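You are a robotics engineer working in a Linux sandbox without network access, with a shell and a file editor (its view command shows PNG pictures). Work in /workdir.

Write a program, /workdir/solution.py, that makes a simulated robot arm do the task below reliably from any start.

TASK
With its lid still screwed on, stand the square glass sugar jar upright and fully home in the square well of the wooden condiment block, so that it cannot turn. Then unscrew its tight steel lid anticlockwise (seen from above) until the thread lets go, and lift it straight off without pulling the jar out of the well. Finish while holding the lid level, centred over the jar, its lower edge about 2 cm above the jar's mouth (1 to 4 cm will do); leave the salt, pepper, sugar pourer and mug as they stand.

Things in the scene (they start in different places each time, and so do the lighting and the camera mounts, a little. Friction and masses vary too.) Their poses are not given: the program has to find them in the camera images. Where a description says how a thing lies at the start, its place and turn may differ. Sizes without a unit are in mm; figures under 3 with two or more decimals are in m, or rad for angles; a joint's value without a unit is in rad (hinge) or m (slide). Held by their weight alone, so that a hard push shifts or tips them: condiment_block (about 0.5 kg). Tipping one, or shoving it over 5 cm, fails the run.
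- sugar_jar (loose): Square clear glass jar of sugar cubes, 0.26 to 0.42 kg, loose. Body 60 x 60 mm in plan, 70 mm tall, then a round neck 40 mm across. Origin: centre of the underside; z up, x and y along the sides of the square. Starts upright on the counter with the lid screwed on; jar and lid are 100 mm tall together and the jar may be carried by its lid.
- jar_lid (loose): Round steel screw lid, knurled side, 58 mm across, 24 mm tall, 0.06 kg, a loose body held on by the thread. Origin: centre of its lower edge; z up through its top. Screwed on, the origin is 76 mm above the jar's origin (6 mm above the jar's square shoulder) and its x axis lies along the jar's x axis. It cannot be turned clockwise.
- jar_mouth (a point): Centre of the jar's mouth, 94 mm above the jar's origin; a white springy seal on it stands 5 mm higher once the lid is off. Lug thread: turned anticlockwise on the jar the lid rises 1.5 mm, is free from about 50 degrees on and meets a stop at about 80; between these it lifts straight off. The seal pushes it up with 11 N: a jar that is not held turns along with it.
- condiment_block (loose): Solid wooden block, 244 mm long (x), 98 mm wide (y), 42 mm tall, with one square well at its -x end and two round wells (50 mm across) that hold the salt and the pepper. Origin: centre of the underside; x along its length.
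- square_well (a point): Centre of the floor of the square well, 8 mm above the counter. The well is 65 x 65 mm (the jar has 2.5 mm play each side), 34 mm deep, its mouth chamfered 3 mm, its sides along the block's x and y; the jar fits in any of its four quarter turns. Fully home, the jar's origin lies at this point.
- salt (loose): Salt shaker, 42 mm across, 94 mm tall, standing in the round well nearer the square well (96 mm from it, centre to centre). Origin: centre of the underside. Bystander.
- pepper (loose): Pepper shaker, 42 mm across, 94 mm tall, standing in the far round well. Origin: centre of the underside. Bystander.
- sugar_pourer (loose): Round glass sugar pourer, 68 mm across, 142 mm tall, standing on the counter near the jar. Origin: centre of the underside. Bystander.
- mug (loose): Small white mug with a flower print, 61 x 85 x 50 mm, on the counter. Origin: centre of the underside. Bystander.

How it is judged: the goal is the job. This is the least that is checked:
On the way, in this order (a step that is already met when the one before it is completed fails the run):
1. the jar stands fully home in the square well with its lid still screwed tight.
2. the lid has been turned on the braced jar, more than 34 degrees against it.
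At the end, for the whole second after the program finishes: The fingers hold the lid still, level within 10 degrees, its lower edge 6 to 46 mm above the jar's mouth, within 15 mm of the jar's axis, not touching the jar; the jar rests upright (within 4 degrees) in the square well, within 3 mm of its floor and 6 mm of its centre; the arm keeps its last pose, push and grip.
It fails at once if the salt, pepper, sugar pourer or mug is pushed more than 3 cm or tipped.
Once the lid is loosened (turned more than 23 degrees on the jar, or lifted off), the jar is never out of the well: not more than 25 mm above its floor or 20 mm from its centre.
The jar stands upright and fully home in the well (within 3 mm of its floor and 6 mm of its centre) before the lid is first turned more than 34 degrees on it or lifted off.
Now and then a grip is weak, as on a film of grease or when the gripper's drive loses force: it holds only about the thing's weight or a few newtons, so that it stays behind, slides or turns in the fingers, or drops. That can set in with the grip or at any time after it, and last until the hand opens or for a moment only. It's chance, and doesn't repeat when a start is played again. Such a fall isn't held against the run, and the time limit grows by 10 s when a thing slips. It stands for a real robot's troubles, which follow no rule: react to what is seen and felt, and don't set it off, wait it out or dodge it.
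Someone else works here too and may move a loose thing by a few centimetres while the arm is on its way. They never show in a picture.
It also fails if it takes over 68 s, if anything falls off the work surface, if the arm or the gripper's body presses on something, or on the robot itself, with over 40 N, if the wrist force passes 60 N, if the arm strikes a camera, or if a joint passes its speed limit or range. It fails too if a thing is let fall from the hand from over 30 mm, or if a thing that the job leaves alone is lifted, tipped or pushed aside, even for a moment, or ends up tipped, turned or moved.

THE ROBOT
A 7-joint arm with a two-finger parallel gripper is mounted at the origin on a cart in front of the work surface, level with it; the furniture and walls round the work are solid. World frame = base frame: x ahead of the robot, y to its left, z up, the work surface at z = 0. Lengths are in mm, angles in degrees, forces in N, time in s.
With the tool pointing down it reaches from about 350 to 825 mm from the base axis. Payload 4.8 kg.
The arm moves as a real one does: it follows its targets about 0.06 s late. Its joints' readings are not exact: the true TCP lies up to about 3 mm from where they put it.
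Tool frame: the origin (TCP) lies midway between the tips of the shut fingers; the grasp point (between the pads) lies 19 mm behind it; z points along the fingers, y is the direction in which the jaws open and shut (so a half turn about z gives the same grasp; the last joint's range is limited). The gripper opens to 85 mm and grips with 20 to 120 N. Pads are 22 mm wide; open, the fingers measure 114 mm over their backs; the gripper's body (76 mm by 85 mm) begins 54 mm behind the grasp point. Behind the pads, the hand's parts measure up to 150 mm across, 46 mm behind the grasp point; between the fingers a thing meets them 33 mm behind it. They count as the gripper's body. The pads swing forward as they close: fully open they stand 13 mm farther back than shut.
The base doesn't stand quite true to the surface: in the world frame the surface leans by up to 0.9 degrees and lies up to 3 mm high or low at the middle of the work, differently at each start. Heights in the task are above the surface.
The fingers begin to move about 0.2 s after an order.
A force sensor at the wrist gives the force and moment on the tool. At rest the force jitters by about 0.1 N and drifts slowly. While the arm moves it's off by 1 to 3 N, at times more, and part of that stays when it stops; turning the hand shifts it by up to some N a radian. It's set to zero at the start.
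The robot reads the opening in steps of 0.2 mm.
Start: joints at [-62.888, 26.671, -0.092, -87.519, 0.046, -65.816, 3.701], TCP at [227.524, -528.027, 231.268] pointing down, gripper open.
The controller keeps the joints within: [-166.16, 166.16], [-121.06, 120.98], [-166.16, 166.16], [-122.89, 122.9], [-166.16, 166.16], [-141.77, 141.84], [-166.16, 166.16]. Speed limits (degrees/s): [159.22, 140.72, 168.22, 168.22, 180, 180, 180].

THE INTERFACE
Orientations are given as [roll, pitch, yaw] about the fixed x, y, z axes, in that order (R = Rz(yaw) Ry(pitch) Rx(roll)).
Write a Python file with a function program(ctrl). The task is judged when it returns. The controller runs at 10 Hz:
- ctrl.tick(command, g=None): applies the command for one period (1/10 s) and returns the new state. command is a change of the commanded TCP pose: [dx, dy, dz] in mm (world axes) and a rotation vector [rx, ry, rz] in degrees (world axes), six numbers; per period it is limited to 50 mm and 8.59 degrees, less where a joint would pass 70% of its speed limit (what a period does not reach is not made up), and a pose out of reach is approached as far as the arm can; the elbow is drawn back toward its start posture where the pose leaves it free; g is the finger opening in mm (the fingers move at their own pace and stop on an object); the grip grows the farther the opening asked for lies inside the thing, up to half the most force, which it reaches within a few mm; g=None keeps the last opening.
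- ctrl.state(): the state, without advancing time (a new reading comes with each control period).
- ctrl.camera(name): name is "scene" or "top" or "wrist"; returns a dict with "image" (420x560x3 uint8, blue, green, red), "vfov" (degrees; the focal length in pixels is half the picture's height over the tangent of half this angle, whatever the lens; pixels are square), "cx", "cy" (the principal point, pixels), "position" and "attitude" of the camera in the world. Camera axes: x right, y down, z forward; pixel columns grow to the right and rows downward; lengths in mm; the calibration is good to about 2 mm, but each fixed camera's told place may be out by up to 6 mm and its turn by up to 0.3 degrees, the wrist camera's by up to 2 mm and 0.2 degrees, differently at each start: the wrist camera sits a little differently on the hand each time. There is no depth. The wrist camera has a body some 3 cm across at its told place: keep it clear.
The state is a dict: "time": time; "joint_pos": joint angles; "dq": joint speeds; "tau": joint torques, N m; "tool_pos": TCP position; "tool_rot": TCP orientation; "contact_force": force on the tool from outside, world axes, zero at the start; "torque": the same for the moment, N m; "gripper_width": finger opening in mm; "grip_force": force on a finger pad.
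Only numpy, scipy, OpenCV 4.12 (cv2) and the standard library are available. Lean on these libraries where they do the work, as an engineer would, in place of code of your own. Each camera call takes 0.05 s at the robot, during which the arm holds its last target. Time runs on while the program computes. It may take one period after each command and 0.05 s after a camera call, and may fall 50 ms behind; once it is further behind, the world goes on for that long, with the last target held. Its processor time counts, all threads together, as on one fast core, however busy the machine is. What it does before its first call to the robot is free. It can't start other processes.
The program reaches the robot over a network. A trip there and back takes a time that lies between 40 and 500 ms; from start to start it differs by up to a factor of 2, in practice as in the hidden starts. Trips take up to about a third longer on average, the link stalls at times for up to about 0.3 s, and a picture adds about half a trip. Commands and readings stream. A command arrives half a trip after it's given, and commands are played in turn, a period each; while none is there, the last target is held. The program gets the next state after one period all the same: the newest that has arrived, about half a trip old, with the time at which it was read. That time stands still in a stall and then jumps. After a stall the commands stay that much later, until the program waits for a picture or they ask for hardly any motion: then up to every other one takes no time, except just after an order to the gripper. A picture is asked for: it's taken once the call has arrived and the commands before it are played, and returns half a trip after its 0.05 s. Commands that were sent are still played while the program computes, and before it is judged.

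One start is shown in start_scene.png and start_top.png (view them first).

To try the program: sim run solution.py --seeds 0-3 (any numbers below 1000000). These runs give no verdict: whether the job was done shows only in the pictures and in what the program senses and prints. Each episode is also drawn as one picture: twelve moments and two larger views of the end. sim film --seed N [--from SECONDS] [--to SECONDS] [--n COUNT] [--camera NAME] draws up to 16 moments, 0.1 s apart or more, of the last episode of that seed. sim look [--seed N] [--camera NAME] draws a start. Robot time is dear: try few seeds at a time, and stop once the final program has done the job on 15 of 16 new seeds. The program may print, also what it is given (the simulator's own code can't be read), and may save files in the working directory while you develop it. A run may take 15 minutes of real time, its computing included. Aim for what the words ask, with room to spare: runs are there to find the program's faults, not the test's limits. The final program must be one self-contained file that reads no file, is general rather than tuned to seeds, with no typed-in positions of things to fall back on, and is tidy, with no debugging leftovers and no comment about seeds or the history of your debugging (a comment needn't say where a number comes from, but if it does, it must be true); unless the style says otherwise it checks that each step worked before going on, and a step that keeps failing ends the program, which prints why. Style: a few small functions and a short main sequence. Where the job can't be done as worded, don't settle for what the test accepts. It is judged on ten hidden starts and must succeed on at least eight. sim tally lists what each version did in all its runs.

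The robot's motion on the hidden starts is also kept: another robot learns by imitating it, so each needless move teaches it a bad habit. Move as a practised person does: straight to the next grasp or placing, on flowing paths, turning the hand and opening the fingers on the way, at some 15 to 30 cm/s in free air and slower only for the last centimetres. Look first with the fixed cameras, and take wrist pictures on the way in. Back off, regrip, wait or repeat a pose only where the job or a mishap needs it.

View /workdir/start_scene.png

View /workdir/start_top.png

```bash
cd /workdir; ls -la; sim --help; sim run --help; sim look --help; sim film --help; nproc; python3 -V
```

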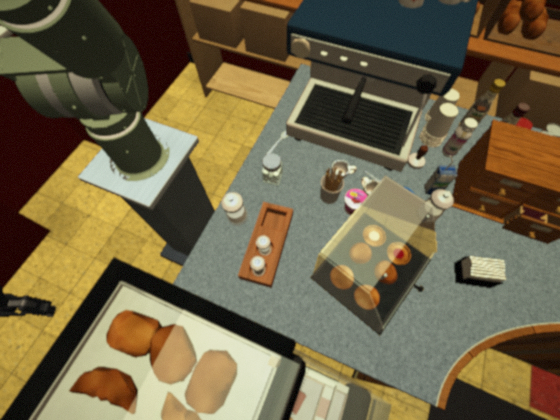

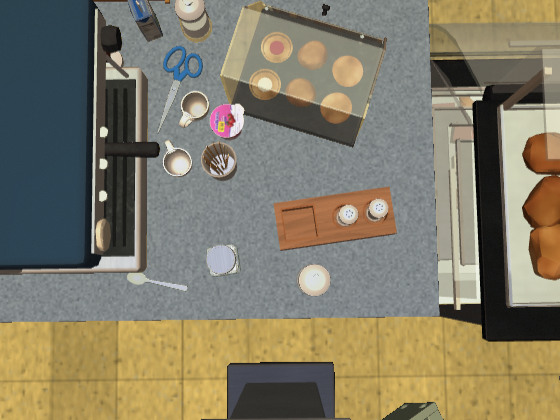

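```text
total 724
drwxr-xr-x  3 agent agent   4096 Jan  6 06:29 .
drwxr-xr-x 23 root  root    4096 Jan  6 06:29 ..
drwxr-xr-x  2 agent agent   4096 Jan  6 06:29 pics
-rw-r--r--  1 agent agent 399392 Jan  1  1970 start_scene.png
-rw-r--r--  1 agent agent 323834 Jan  1  1970 start_top.png
usage: sim [-h] {run,look,film,tally} ...

positional arguments:
  {run,look,film,tally}

options:
  -h, --help            show this help message and exit
usage: sim run [-h] [--seeds SEEDS] [--film] program

positional arguments:
  program

options:
  -h, --help     show this help message and exit
  --seeds SEEDS
  --film
usage: sim look [-h] [--seed SEED] [--camera CAMERA]

options:
  -h, --help       show this help message and exit
  --seed SEED
  --camera CAMERA
usage: sim film [-h] [--seed SEED] [--from START] [--to STOP] [--n N]
                [--camera CAMERA]

options:
  -h, --help       show this help message and exit
  --seed SEED
  --from START
  --to STOP
  --n N
  --camera CAMERA
4
Python 3.13.15
```

```bash
cd /workdir; for s in 0 1 2 3; do sim look --seed $s --camera top; done; sim look --seed 0 --camera wrist; sim look --seed 0; ls -la pics; sim tally; python3 -c "import cv2,scipy,numpy;print(cv2.__version__,scipy.__version__,numpy.__version__)"; pip list 2>/dev/null
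```

```text
picture: /workdir/pics/look_1.png
picture: /workdir/pics/look_2.png
picture: /workdir/pics/look_3.png
picture: /workdir/pics/look_4.png
picture: /workdir/pics/look_5.png
picture: /workdir/pics/look_6.png
total 1948
drwxr-xr-x 2 agent agent   4096 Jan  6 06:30 .
drwxr-xr-x 3 agent agent   4096 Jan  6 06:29 ..
-rw-r--r-- 1 agent agent 326776 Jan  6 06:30 look_1.png
-rw-r--r-- 1 agent agent 323362 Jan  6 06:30 look_2.png
-rw-r--r-- 1 agent agent 330414 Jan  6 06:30 look_3.png
-rw-r--r-- 1 agent agent 326987 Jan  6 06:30 look_4.png
-rw-r--r-- 1 agent agent 277383 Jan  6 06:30 look_5.png
-rw-r--r-- 1 agent agent 394405 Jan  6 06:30 look_6.png
no runs yet
4.12.0 1.16.1 2.3.5
```

```bash
cd /workdir; mkdir -p dev data; cat > dev/cap.py <<'E'
import pickle,time,os,numpy as np
def program(ctrl):
    s=ctrl.state()
    d={n:ctrl.camera(n) for n in ("top","scene","wrist")}
    d["s"]=s
    k=len(os.listdir("/workdir/data"))
    pickle.dump(d,open(f"/workdir/data/c{k}.pkl","wb"))
    print(k,s)
    for n in ("top","scene","wrist"): print(n,{a:b for a,b in d[n].items() if a!="image"})
    for i in range(3): print(ctrl.tick([0]*6)["time"])
E
sim run dev/cap.py --seeds 0-1; python3 -c "
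import cv2,numpy as np
I=[cv2.imread(f'pics/look_{i}.png') for i in range(1,7)]
cv2.imwrite('m.png',np.vstack([np.hstack(I[:3]),np.hstack(I[3:])]))"; ls data
```

View /workdir/m.png

```text
seed 0: ran (2.42 s)
  peaks (forces smoothed over 0.04 s; joint_speed as a share of its limit): {'wrist_N': 0.03, 'joint_speed': 0.0}
  printed:
    0 {'time': 0.0, 'joint_pos': array([-6.28886090e+01,  2.67116369e+01, -8.53772405e-02, -8.75585104e+01,
            4.93735153e-02, -6.58185554e+01,  3.70337422e+00]), 'dq': array([-0.17379664, -0.07112489, -0.1312373 ,  0.00317168,  0.06031152,
            0.25684112,  0.03703313]), 'tau': array([-4.19446232e-01, -9.61569218e+01, -4.62137245e+00,  3.81577987e+01,
           -1.22309711e+00,  1.10338782e-02,  4.70819622e-03]), 'tool_pos': array([ 227.38589237, -527.5916018 ,  230.60210424]), 'tool_rot': array([-1.79999105e+02,  8.89148141e-02, -6.66863597e+01]), 'contact_force': array([0., 0., 0.]), 'torque': array([-0.00248049, -0.00160448, -0.00373106]), 'grip_force': 0.0, 'gripper_width': 85.358}
    top {'vfov': 35.61369179889464, 'cx': 284.4995820750018, 'cy': 221.32443270276832, 'position': array([ 457.71141529,  -26.51215509, 1396.34172722]), 'attitude': array([-175.15390565,    0.38015074,  -89.84677451])}
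    scene {'vfov': 69.27419586224882, 'cx': 282.576302244302, 'cy': 206.76404383665306, 'position': array([ 761.55621968, -444.30003284,  890.95950421]), 'attitude': array([-150.39169106,    0.58574742,   28.15767155])}
    wrist {'vfov': 54.20429863134957, 'cx': 281.9016052573386, 'cy': 216.8974415709108, 'position': array([ 267.8197714 , -594.51380275,  373.85501005]), 'attitude': array([ 1.62274298e+02, -3.04167696e-02, -1.56690627e+02])}
    0.7833
    0.8833
    0.9833
seed 1: ran (2.48 s)
  peaks (forces smoothed over 0.04 s; joint_speed as a share of its limit): {'wrist_N': 0.04, 'joint_speed': 0.0}
  printed:
    1 {'time': 0.0, 'joint_pos': array([-6.28882512e+01,  2.67129672e+01, -8.76451312e-02, -8.75597890e+01,
            4.96233853e-02, -6.58150091e+01,  3.70073210e+00]), 'dq': array([-0.14800767, -0.00523188,  0.19017873,  0.13282519,  0.09142829,
            0.14912698,  0.0887231 ]), 'tau': array([ 7.50907628e-01, -9.64099472e+01, -4.17103658e+00,  3.81072348e+01,
           -1.17110227e+00,  9.81759468e-04,  4.61577784e-03]), 'tool_pos': array([ 227.37182415, -527.60216327,  230.58298574]), 'tool_rot': array([-1.79999833e+02,  8.79262648e-02, -6.66854908e+01]), 'contact_force': array([0., 0., 0.]), 'torque': array([ 0.00368184, -0.00842389,  0.00249229]), 'grip_force': 0.0, 'gripper_width': 85.358}
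    top {'vfov': 35.61369179889464, 'cx': 284.4995820750018, 'cy': 221.32443270276832, 'position': array([ 474.38363229,  -24.40374385, 1390.06783575]), 'attitude': array([-177.25472823,   -0.3724811 ,  -91.10081027])}
    scene {'vfov': 69.27419586224882, 'cx': 282.576302244302, 'cy': 206.76404383665306, 'position': array([ 788.58955157, -417.72800818,  891.79825595]), 'attitude': array([-151.25986291,    0.57794842,   26.33480664])}
    wrist {'vfov': 54.20429863134957, 'cx': 281.9016052573386, 'cy': 216.8974415709108, 'position': array([ 267.80403447, -594.5206483 ,  373.85458234]), 'attitude': array([ 1.62274287e+02, -3.07227822e-02, -1.56691929e+02])}
    0.8417
    0.9333
    1.0333
seed 0 drawn, picture: /workdir/pics/film_2_0.png
seed 1 drawn, picture: /workdir/pics/film_2_1.png
2 run
c0.pkl
c1.pkl
```

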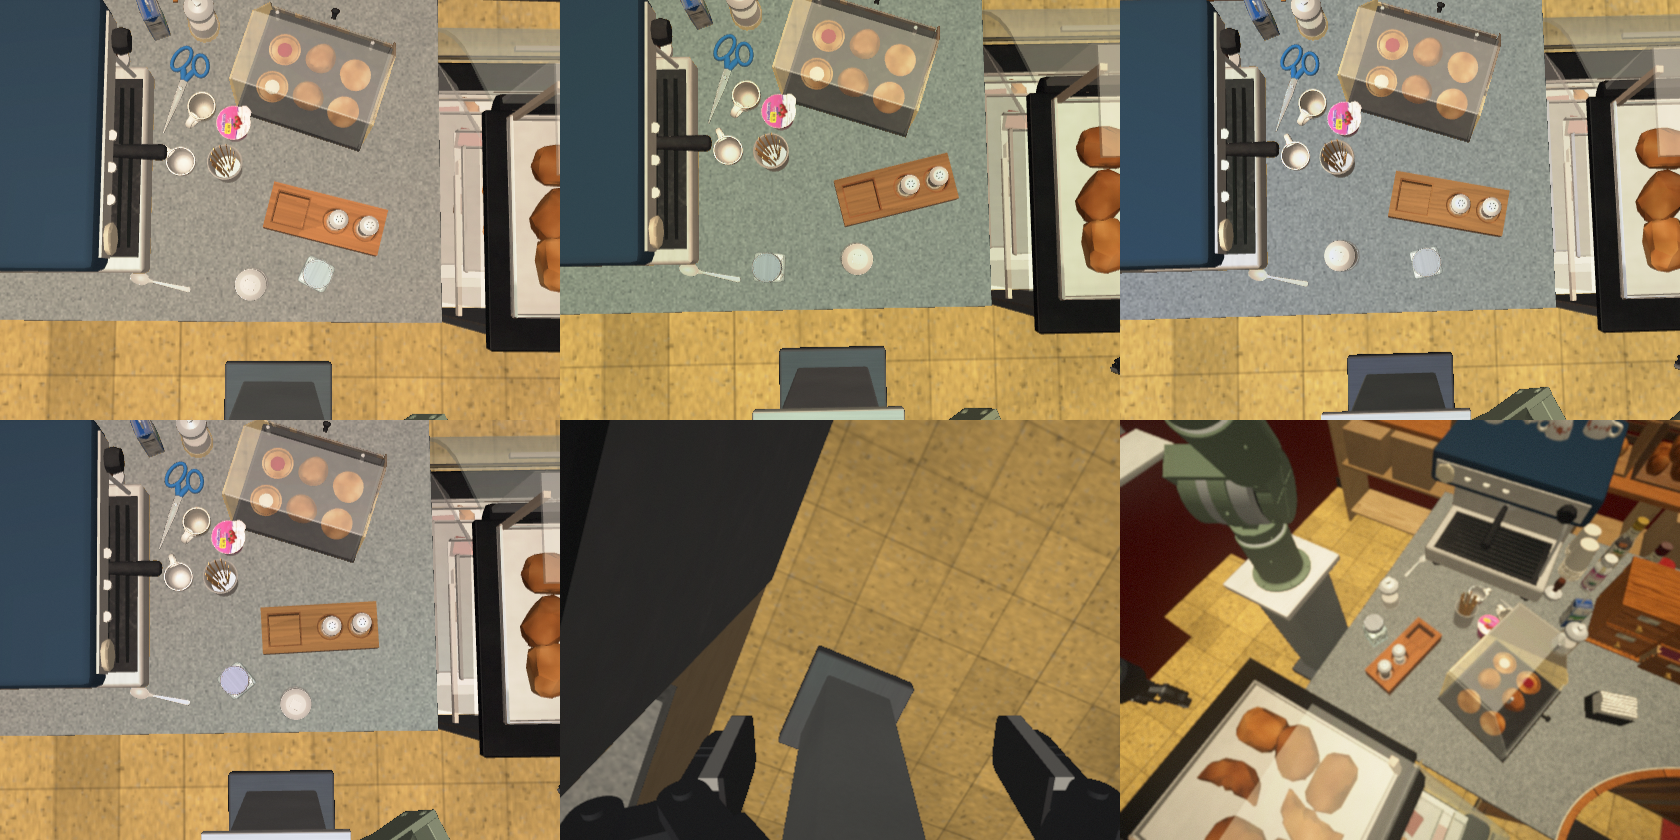

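```bash
cd /workdir; sed -i '/for i in range(3)/d;/for n in ("top","scene","wrist"): print/d;s/print(k,s)/print(k)/' dev/cap.py; sim run dev/cap.py --seeds 2-11 | grep -v -e peaks -e printed -e drawn; cat > dev/geo.py <<'E'
import numpy as np,cv2,pickle
from scipy.spatial.transform import Rotation as Rot
def proj(c,P):
    R=Rot.from_euler('xyz',c['attitude'],degrees=True).as_matrix();f=210/np.tan(np.radians(c['vfov']/2))
    q=(np.asarray(P,float)-c['position'])@R
    return q[...,:2]/q[...,2:]*f+[c['cx'],c['cy']]
def ortho(c,z,x0,x1,y0,y1,s):
    X,Y=np.meshgrid(np.arange(x1,x0,-s),np.arange(y1,y0,-s),indexing='ij')
    u=proj(c,np.dstack([X,Y,X*0+z])).astype('f4')
    return cv2.remap(c['image'],u[...,0],u[...,1],cv2.INTER_CUBIC)
E
cd dev; python3 -c "
from geo import *
I=[ortho(pickle.load(open(f'../data/c{i}.pkl','rb'))['top'],50,330,700,-330,230,1) for i in range(12)]
cv2.imwrite('../m.png',np.vstack([np.hstack(I[i:i+3]) for i in range(0,12,3)]))"
```

View /workdir/m.png

```text
seed 2: ran (2.23 s)
    3
seed 3: ran (1.98 s)
    2
seed 4: ran (2.28 s)
    5
seed 5: ran (1.92 s)
    4
seed 6: ran (2.11 s)
    6
seed 7: ran (2.11 s)
    7
seed 8: ran (2.25 s)
    9
seed 9: ran (1.99 s)
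    8
seed 10: ran (2.11 s)
    10
seed 11: ran (2.23 s)
    11
10 run
```

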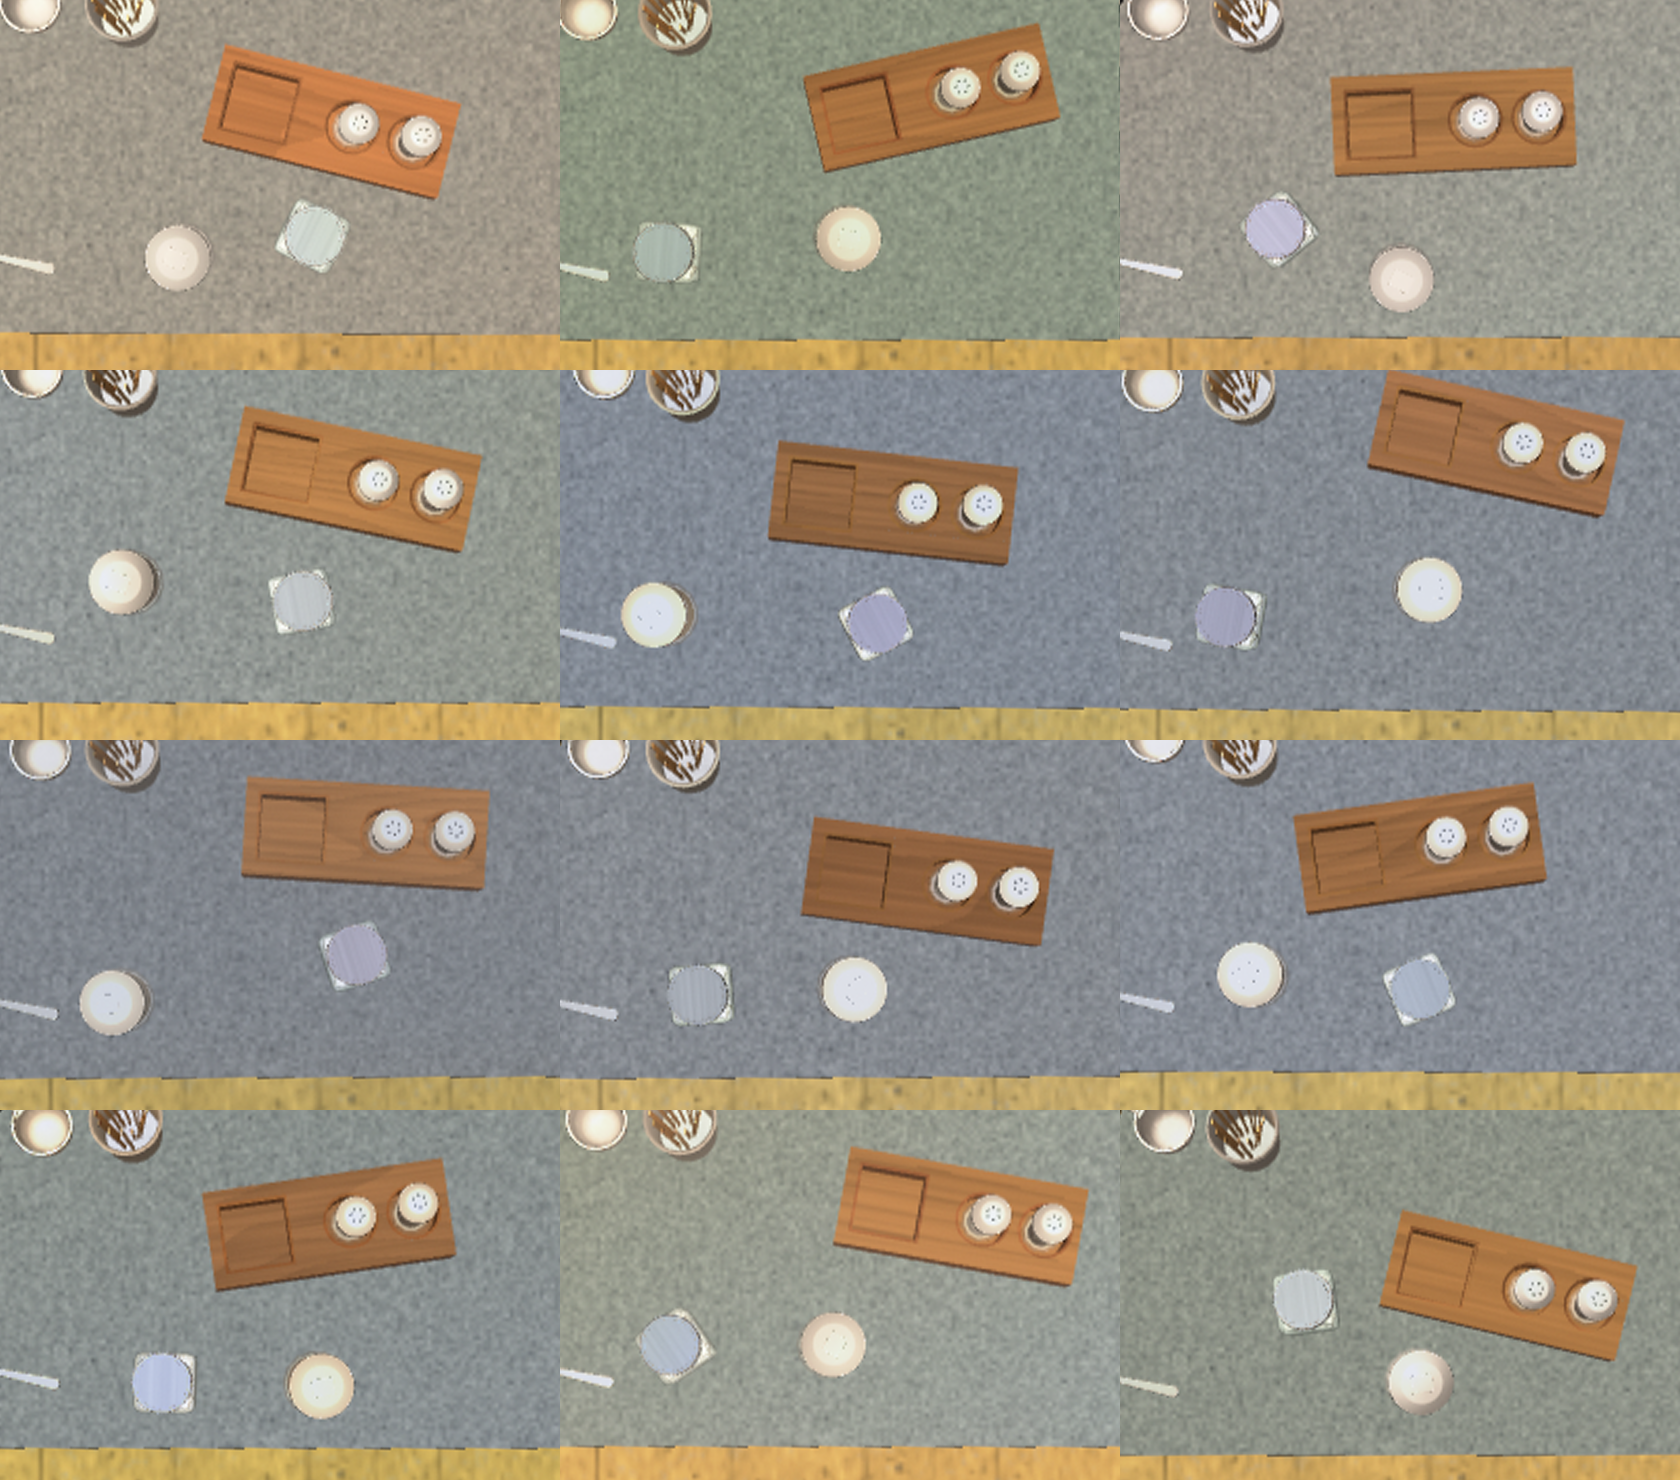

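```bash
cd /workdir/dev; python3 -c "
from geo import *
I=[]
for i in (0,1,4,7,6,11):
  d=pickle.load(open(f'../data/c{i}.pkl','rb'))
  I.append(np.hstack([ortho(d[n],100,370,620,-200,200,.5) for n in ('top','scene')]))
cv2.imwrite('../m.png',np.vstack(I[:4]))"
```

View /workdir/m.png

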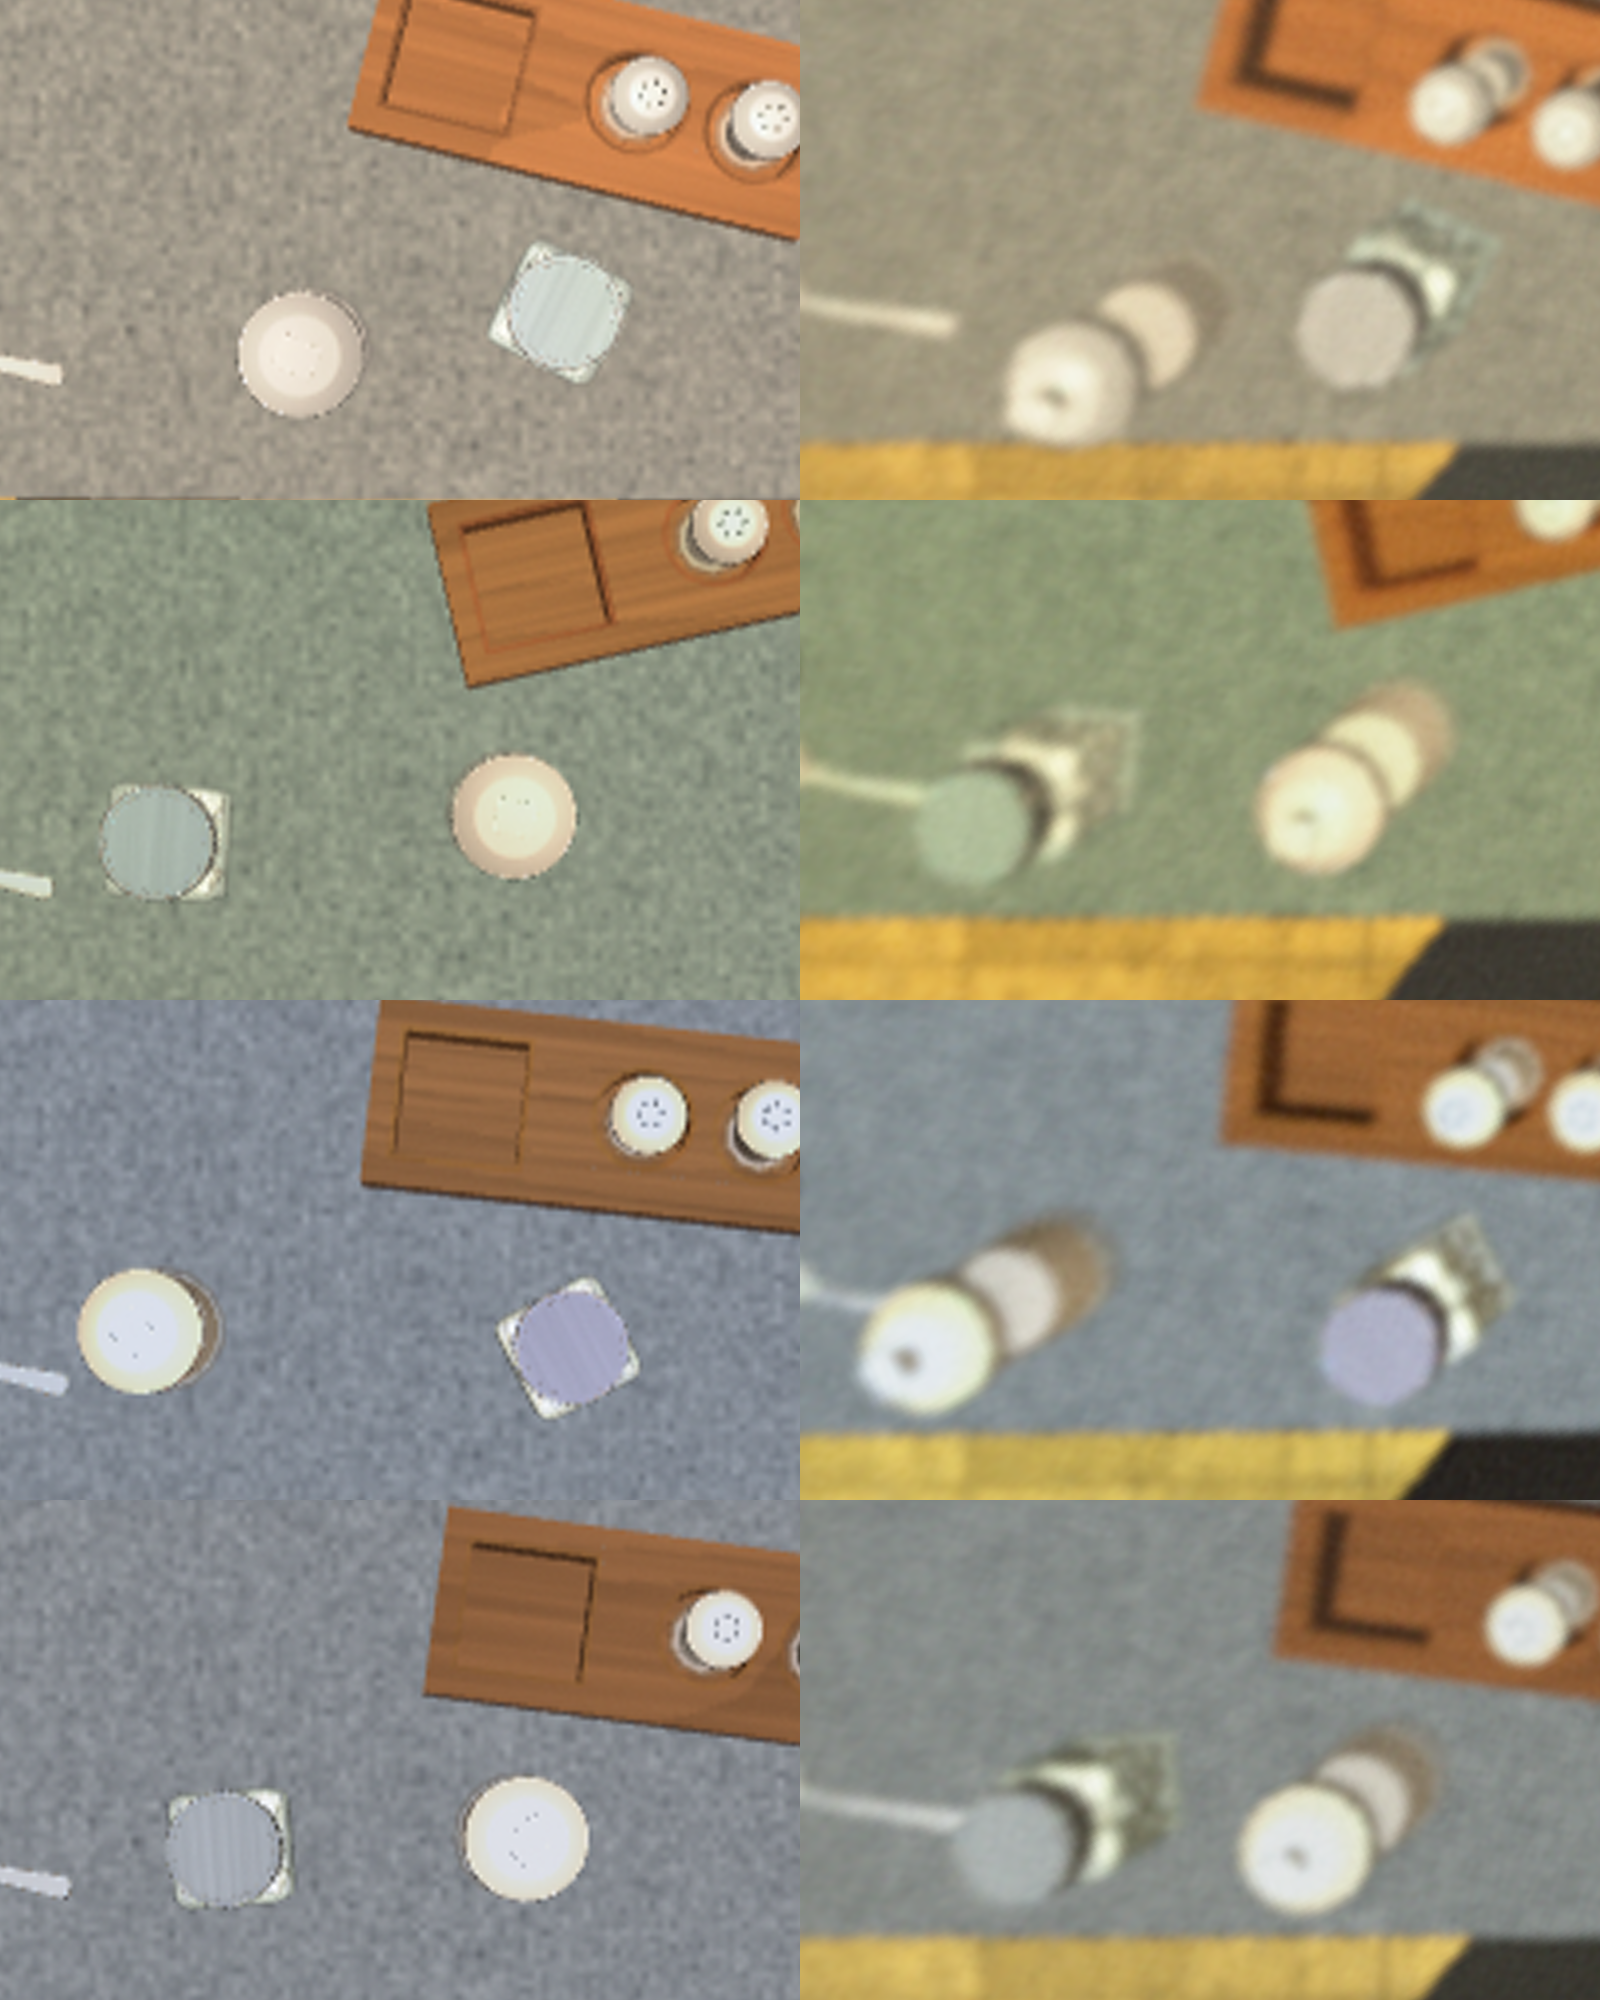

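```bash
cd /workdir/dev; python3 -c "
from geo import *
d=pickle.load(open(f'../data/c0.pkl','rb'))
cv2.imwrite('../m.png',np.vstack([cv2.resize(d[n]['image'],None,fx=2,fy=2,interpolation=cv2.INTER_CUBIC) for n in ('top','scene')]))"
```

View /workdir/m.png

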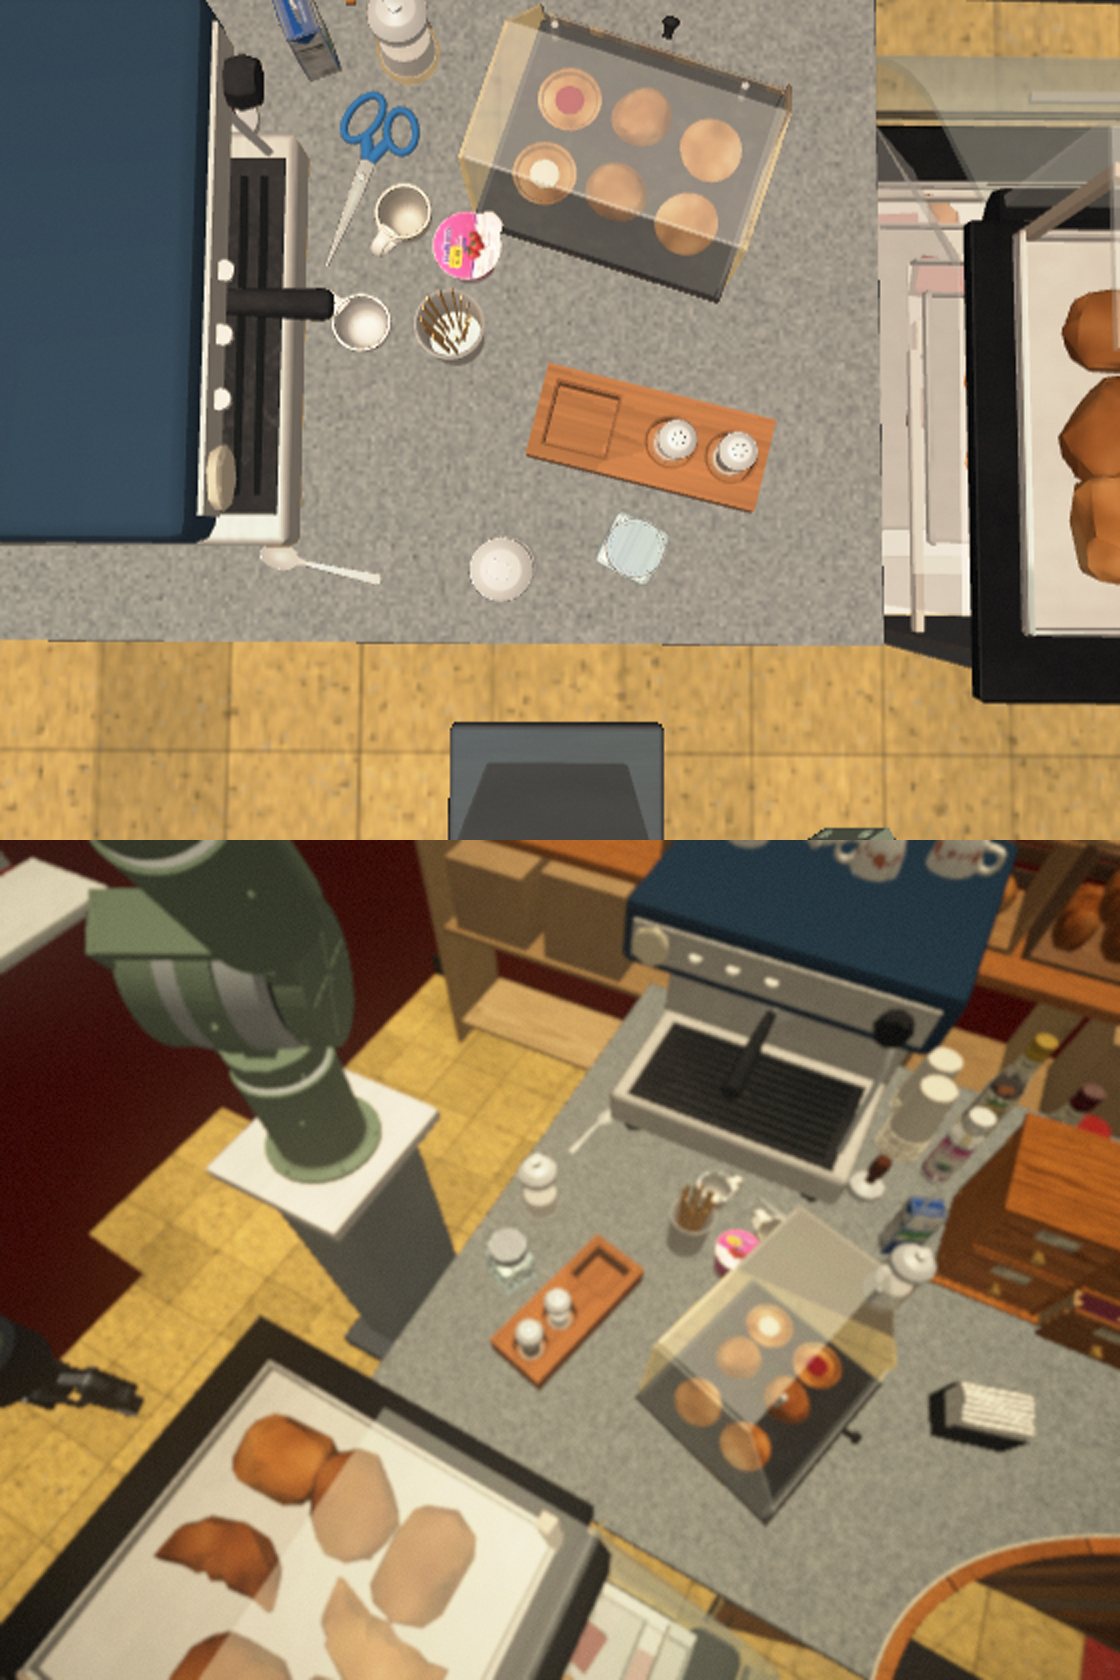

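```bash
cd /workdir/dev; cat >> geo.py <<'E'
def ray(c,u):
    R=Rot.from_euler('xyz',c['attitude'],degrees=True).as_matrix();f=210/np.tan(np.radians(c['vfov']/2))
    v=R@[(u[0]-c['cx'])/f,(u[1]-c['cy'])/f,1];return v/np.linalg.norm(v)
def tri(cs,us):
    A=0;b=0
    for c,u in zip(cs,us):
        v=ray(c,u);M=np.eye(3)-np.outer(v,v);A=A+M;b=b+M@c['position']
    return np.linalg.solve(A,b)
E
python3 -c "
from geo import *
d=pickle.load(open(f'../data/c0.pkl','rb'))
for n,a,b in [('case corner',(975,700),(260,1320)),('machine',(195,540),(632,900)),('portafilter',(333,303),(735,1088)),('pastry',(460,158),(803,1208)),('pastry2',(745,250),(655,1350)),('stir',(445,310),(697,1190)),('tray',(297,540),(612,1092))]:
  print(n,tri([d['top'],d['scene']],[np.array(a)/2,(np.array(b)-[0,840])/2]).round())
"
```

```text
case corner [ 333. -367.  271.]
machine [471. 252. 452.]
portafilter [674. 185. 289.]
pastry [817.  82. 236.]
pastry2 [ 731. -179.  228.]
stir [684.  98. 170.]
tray [471. 246. 131.]
```

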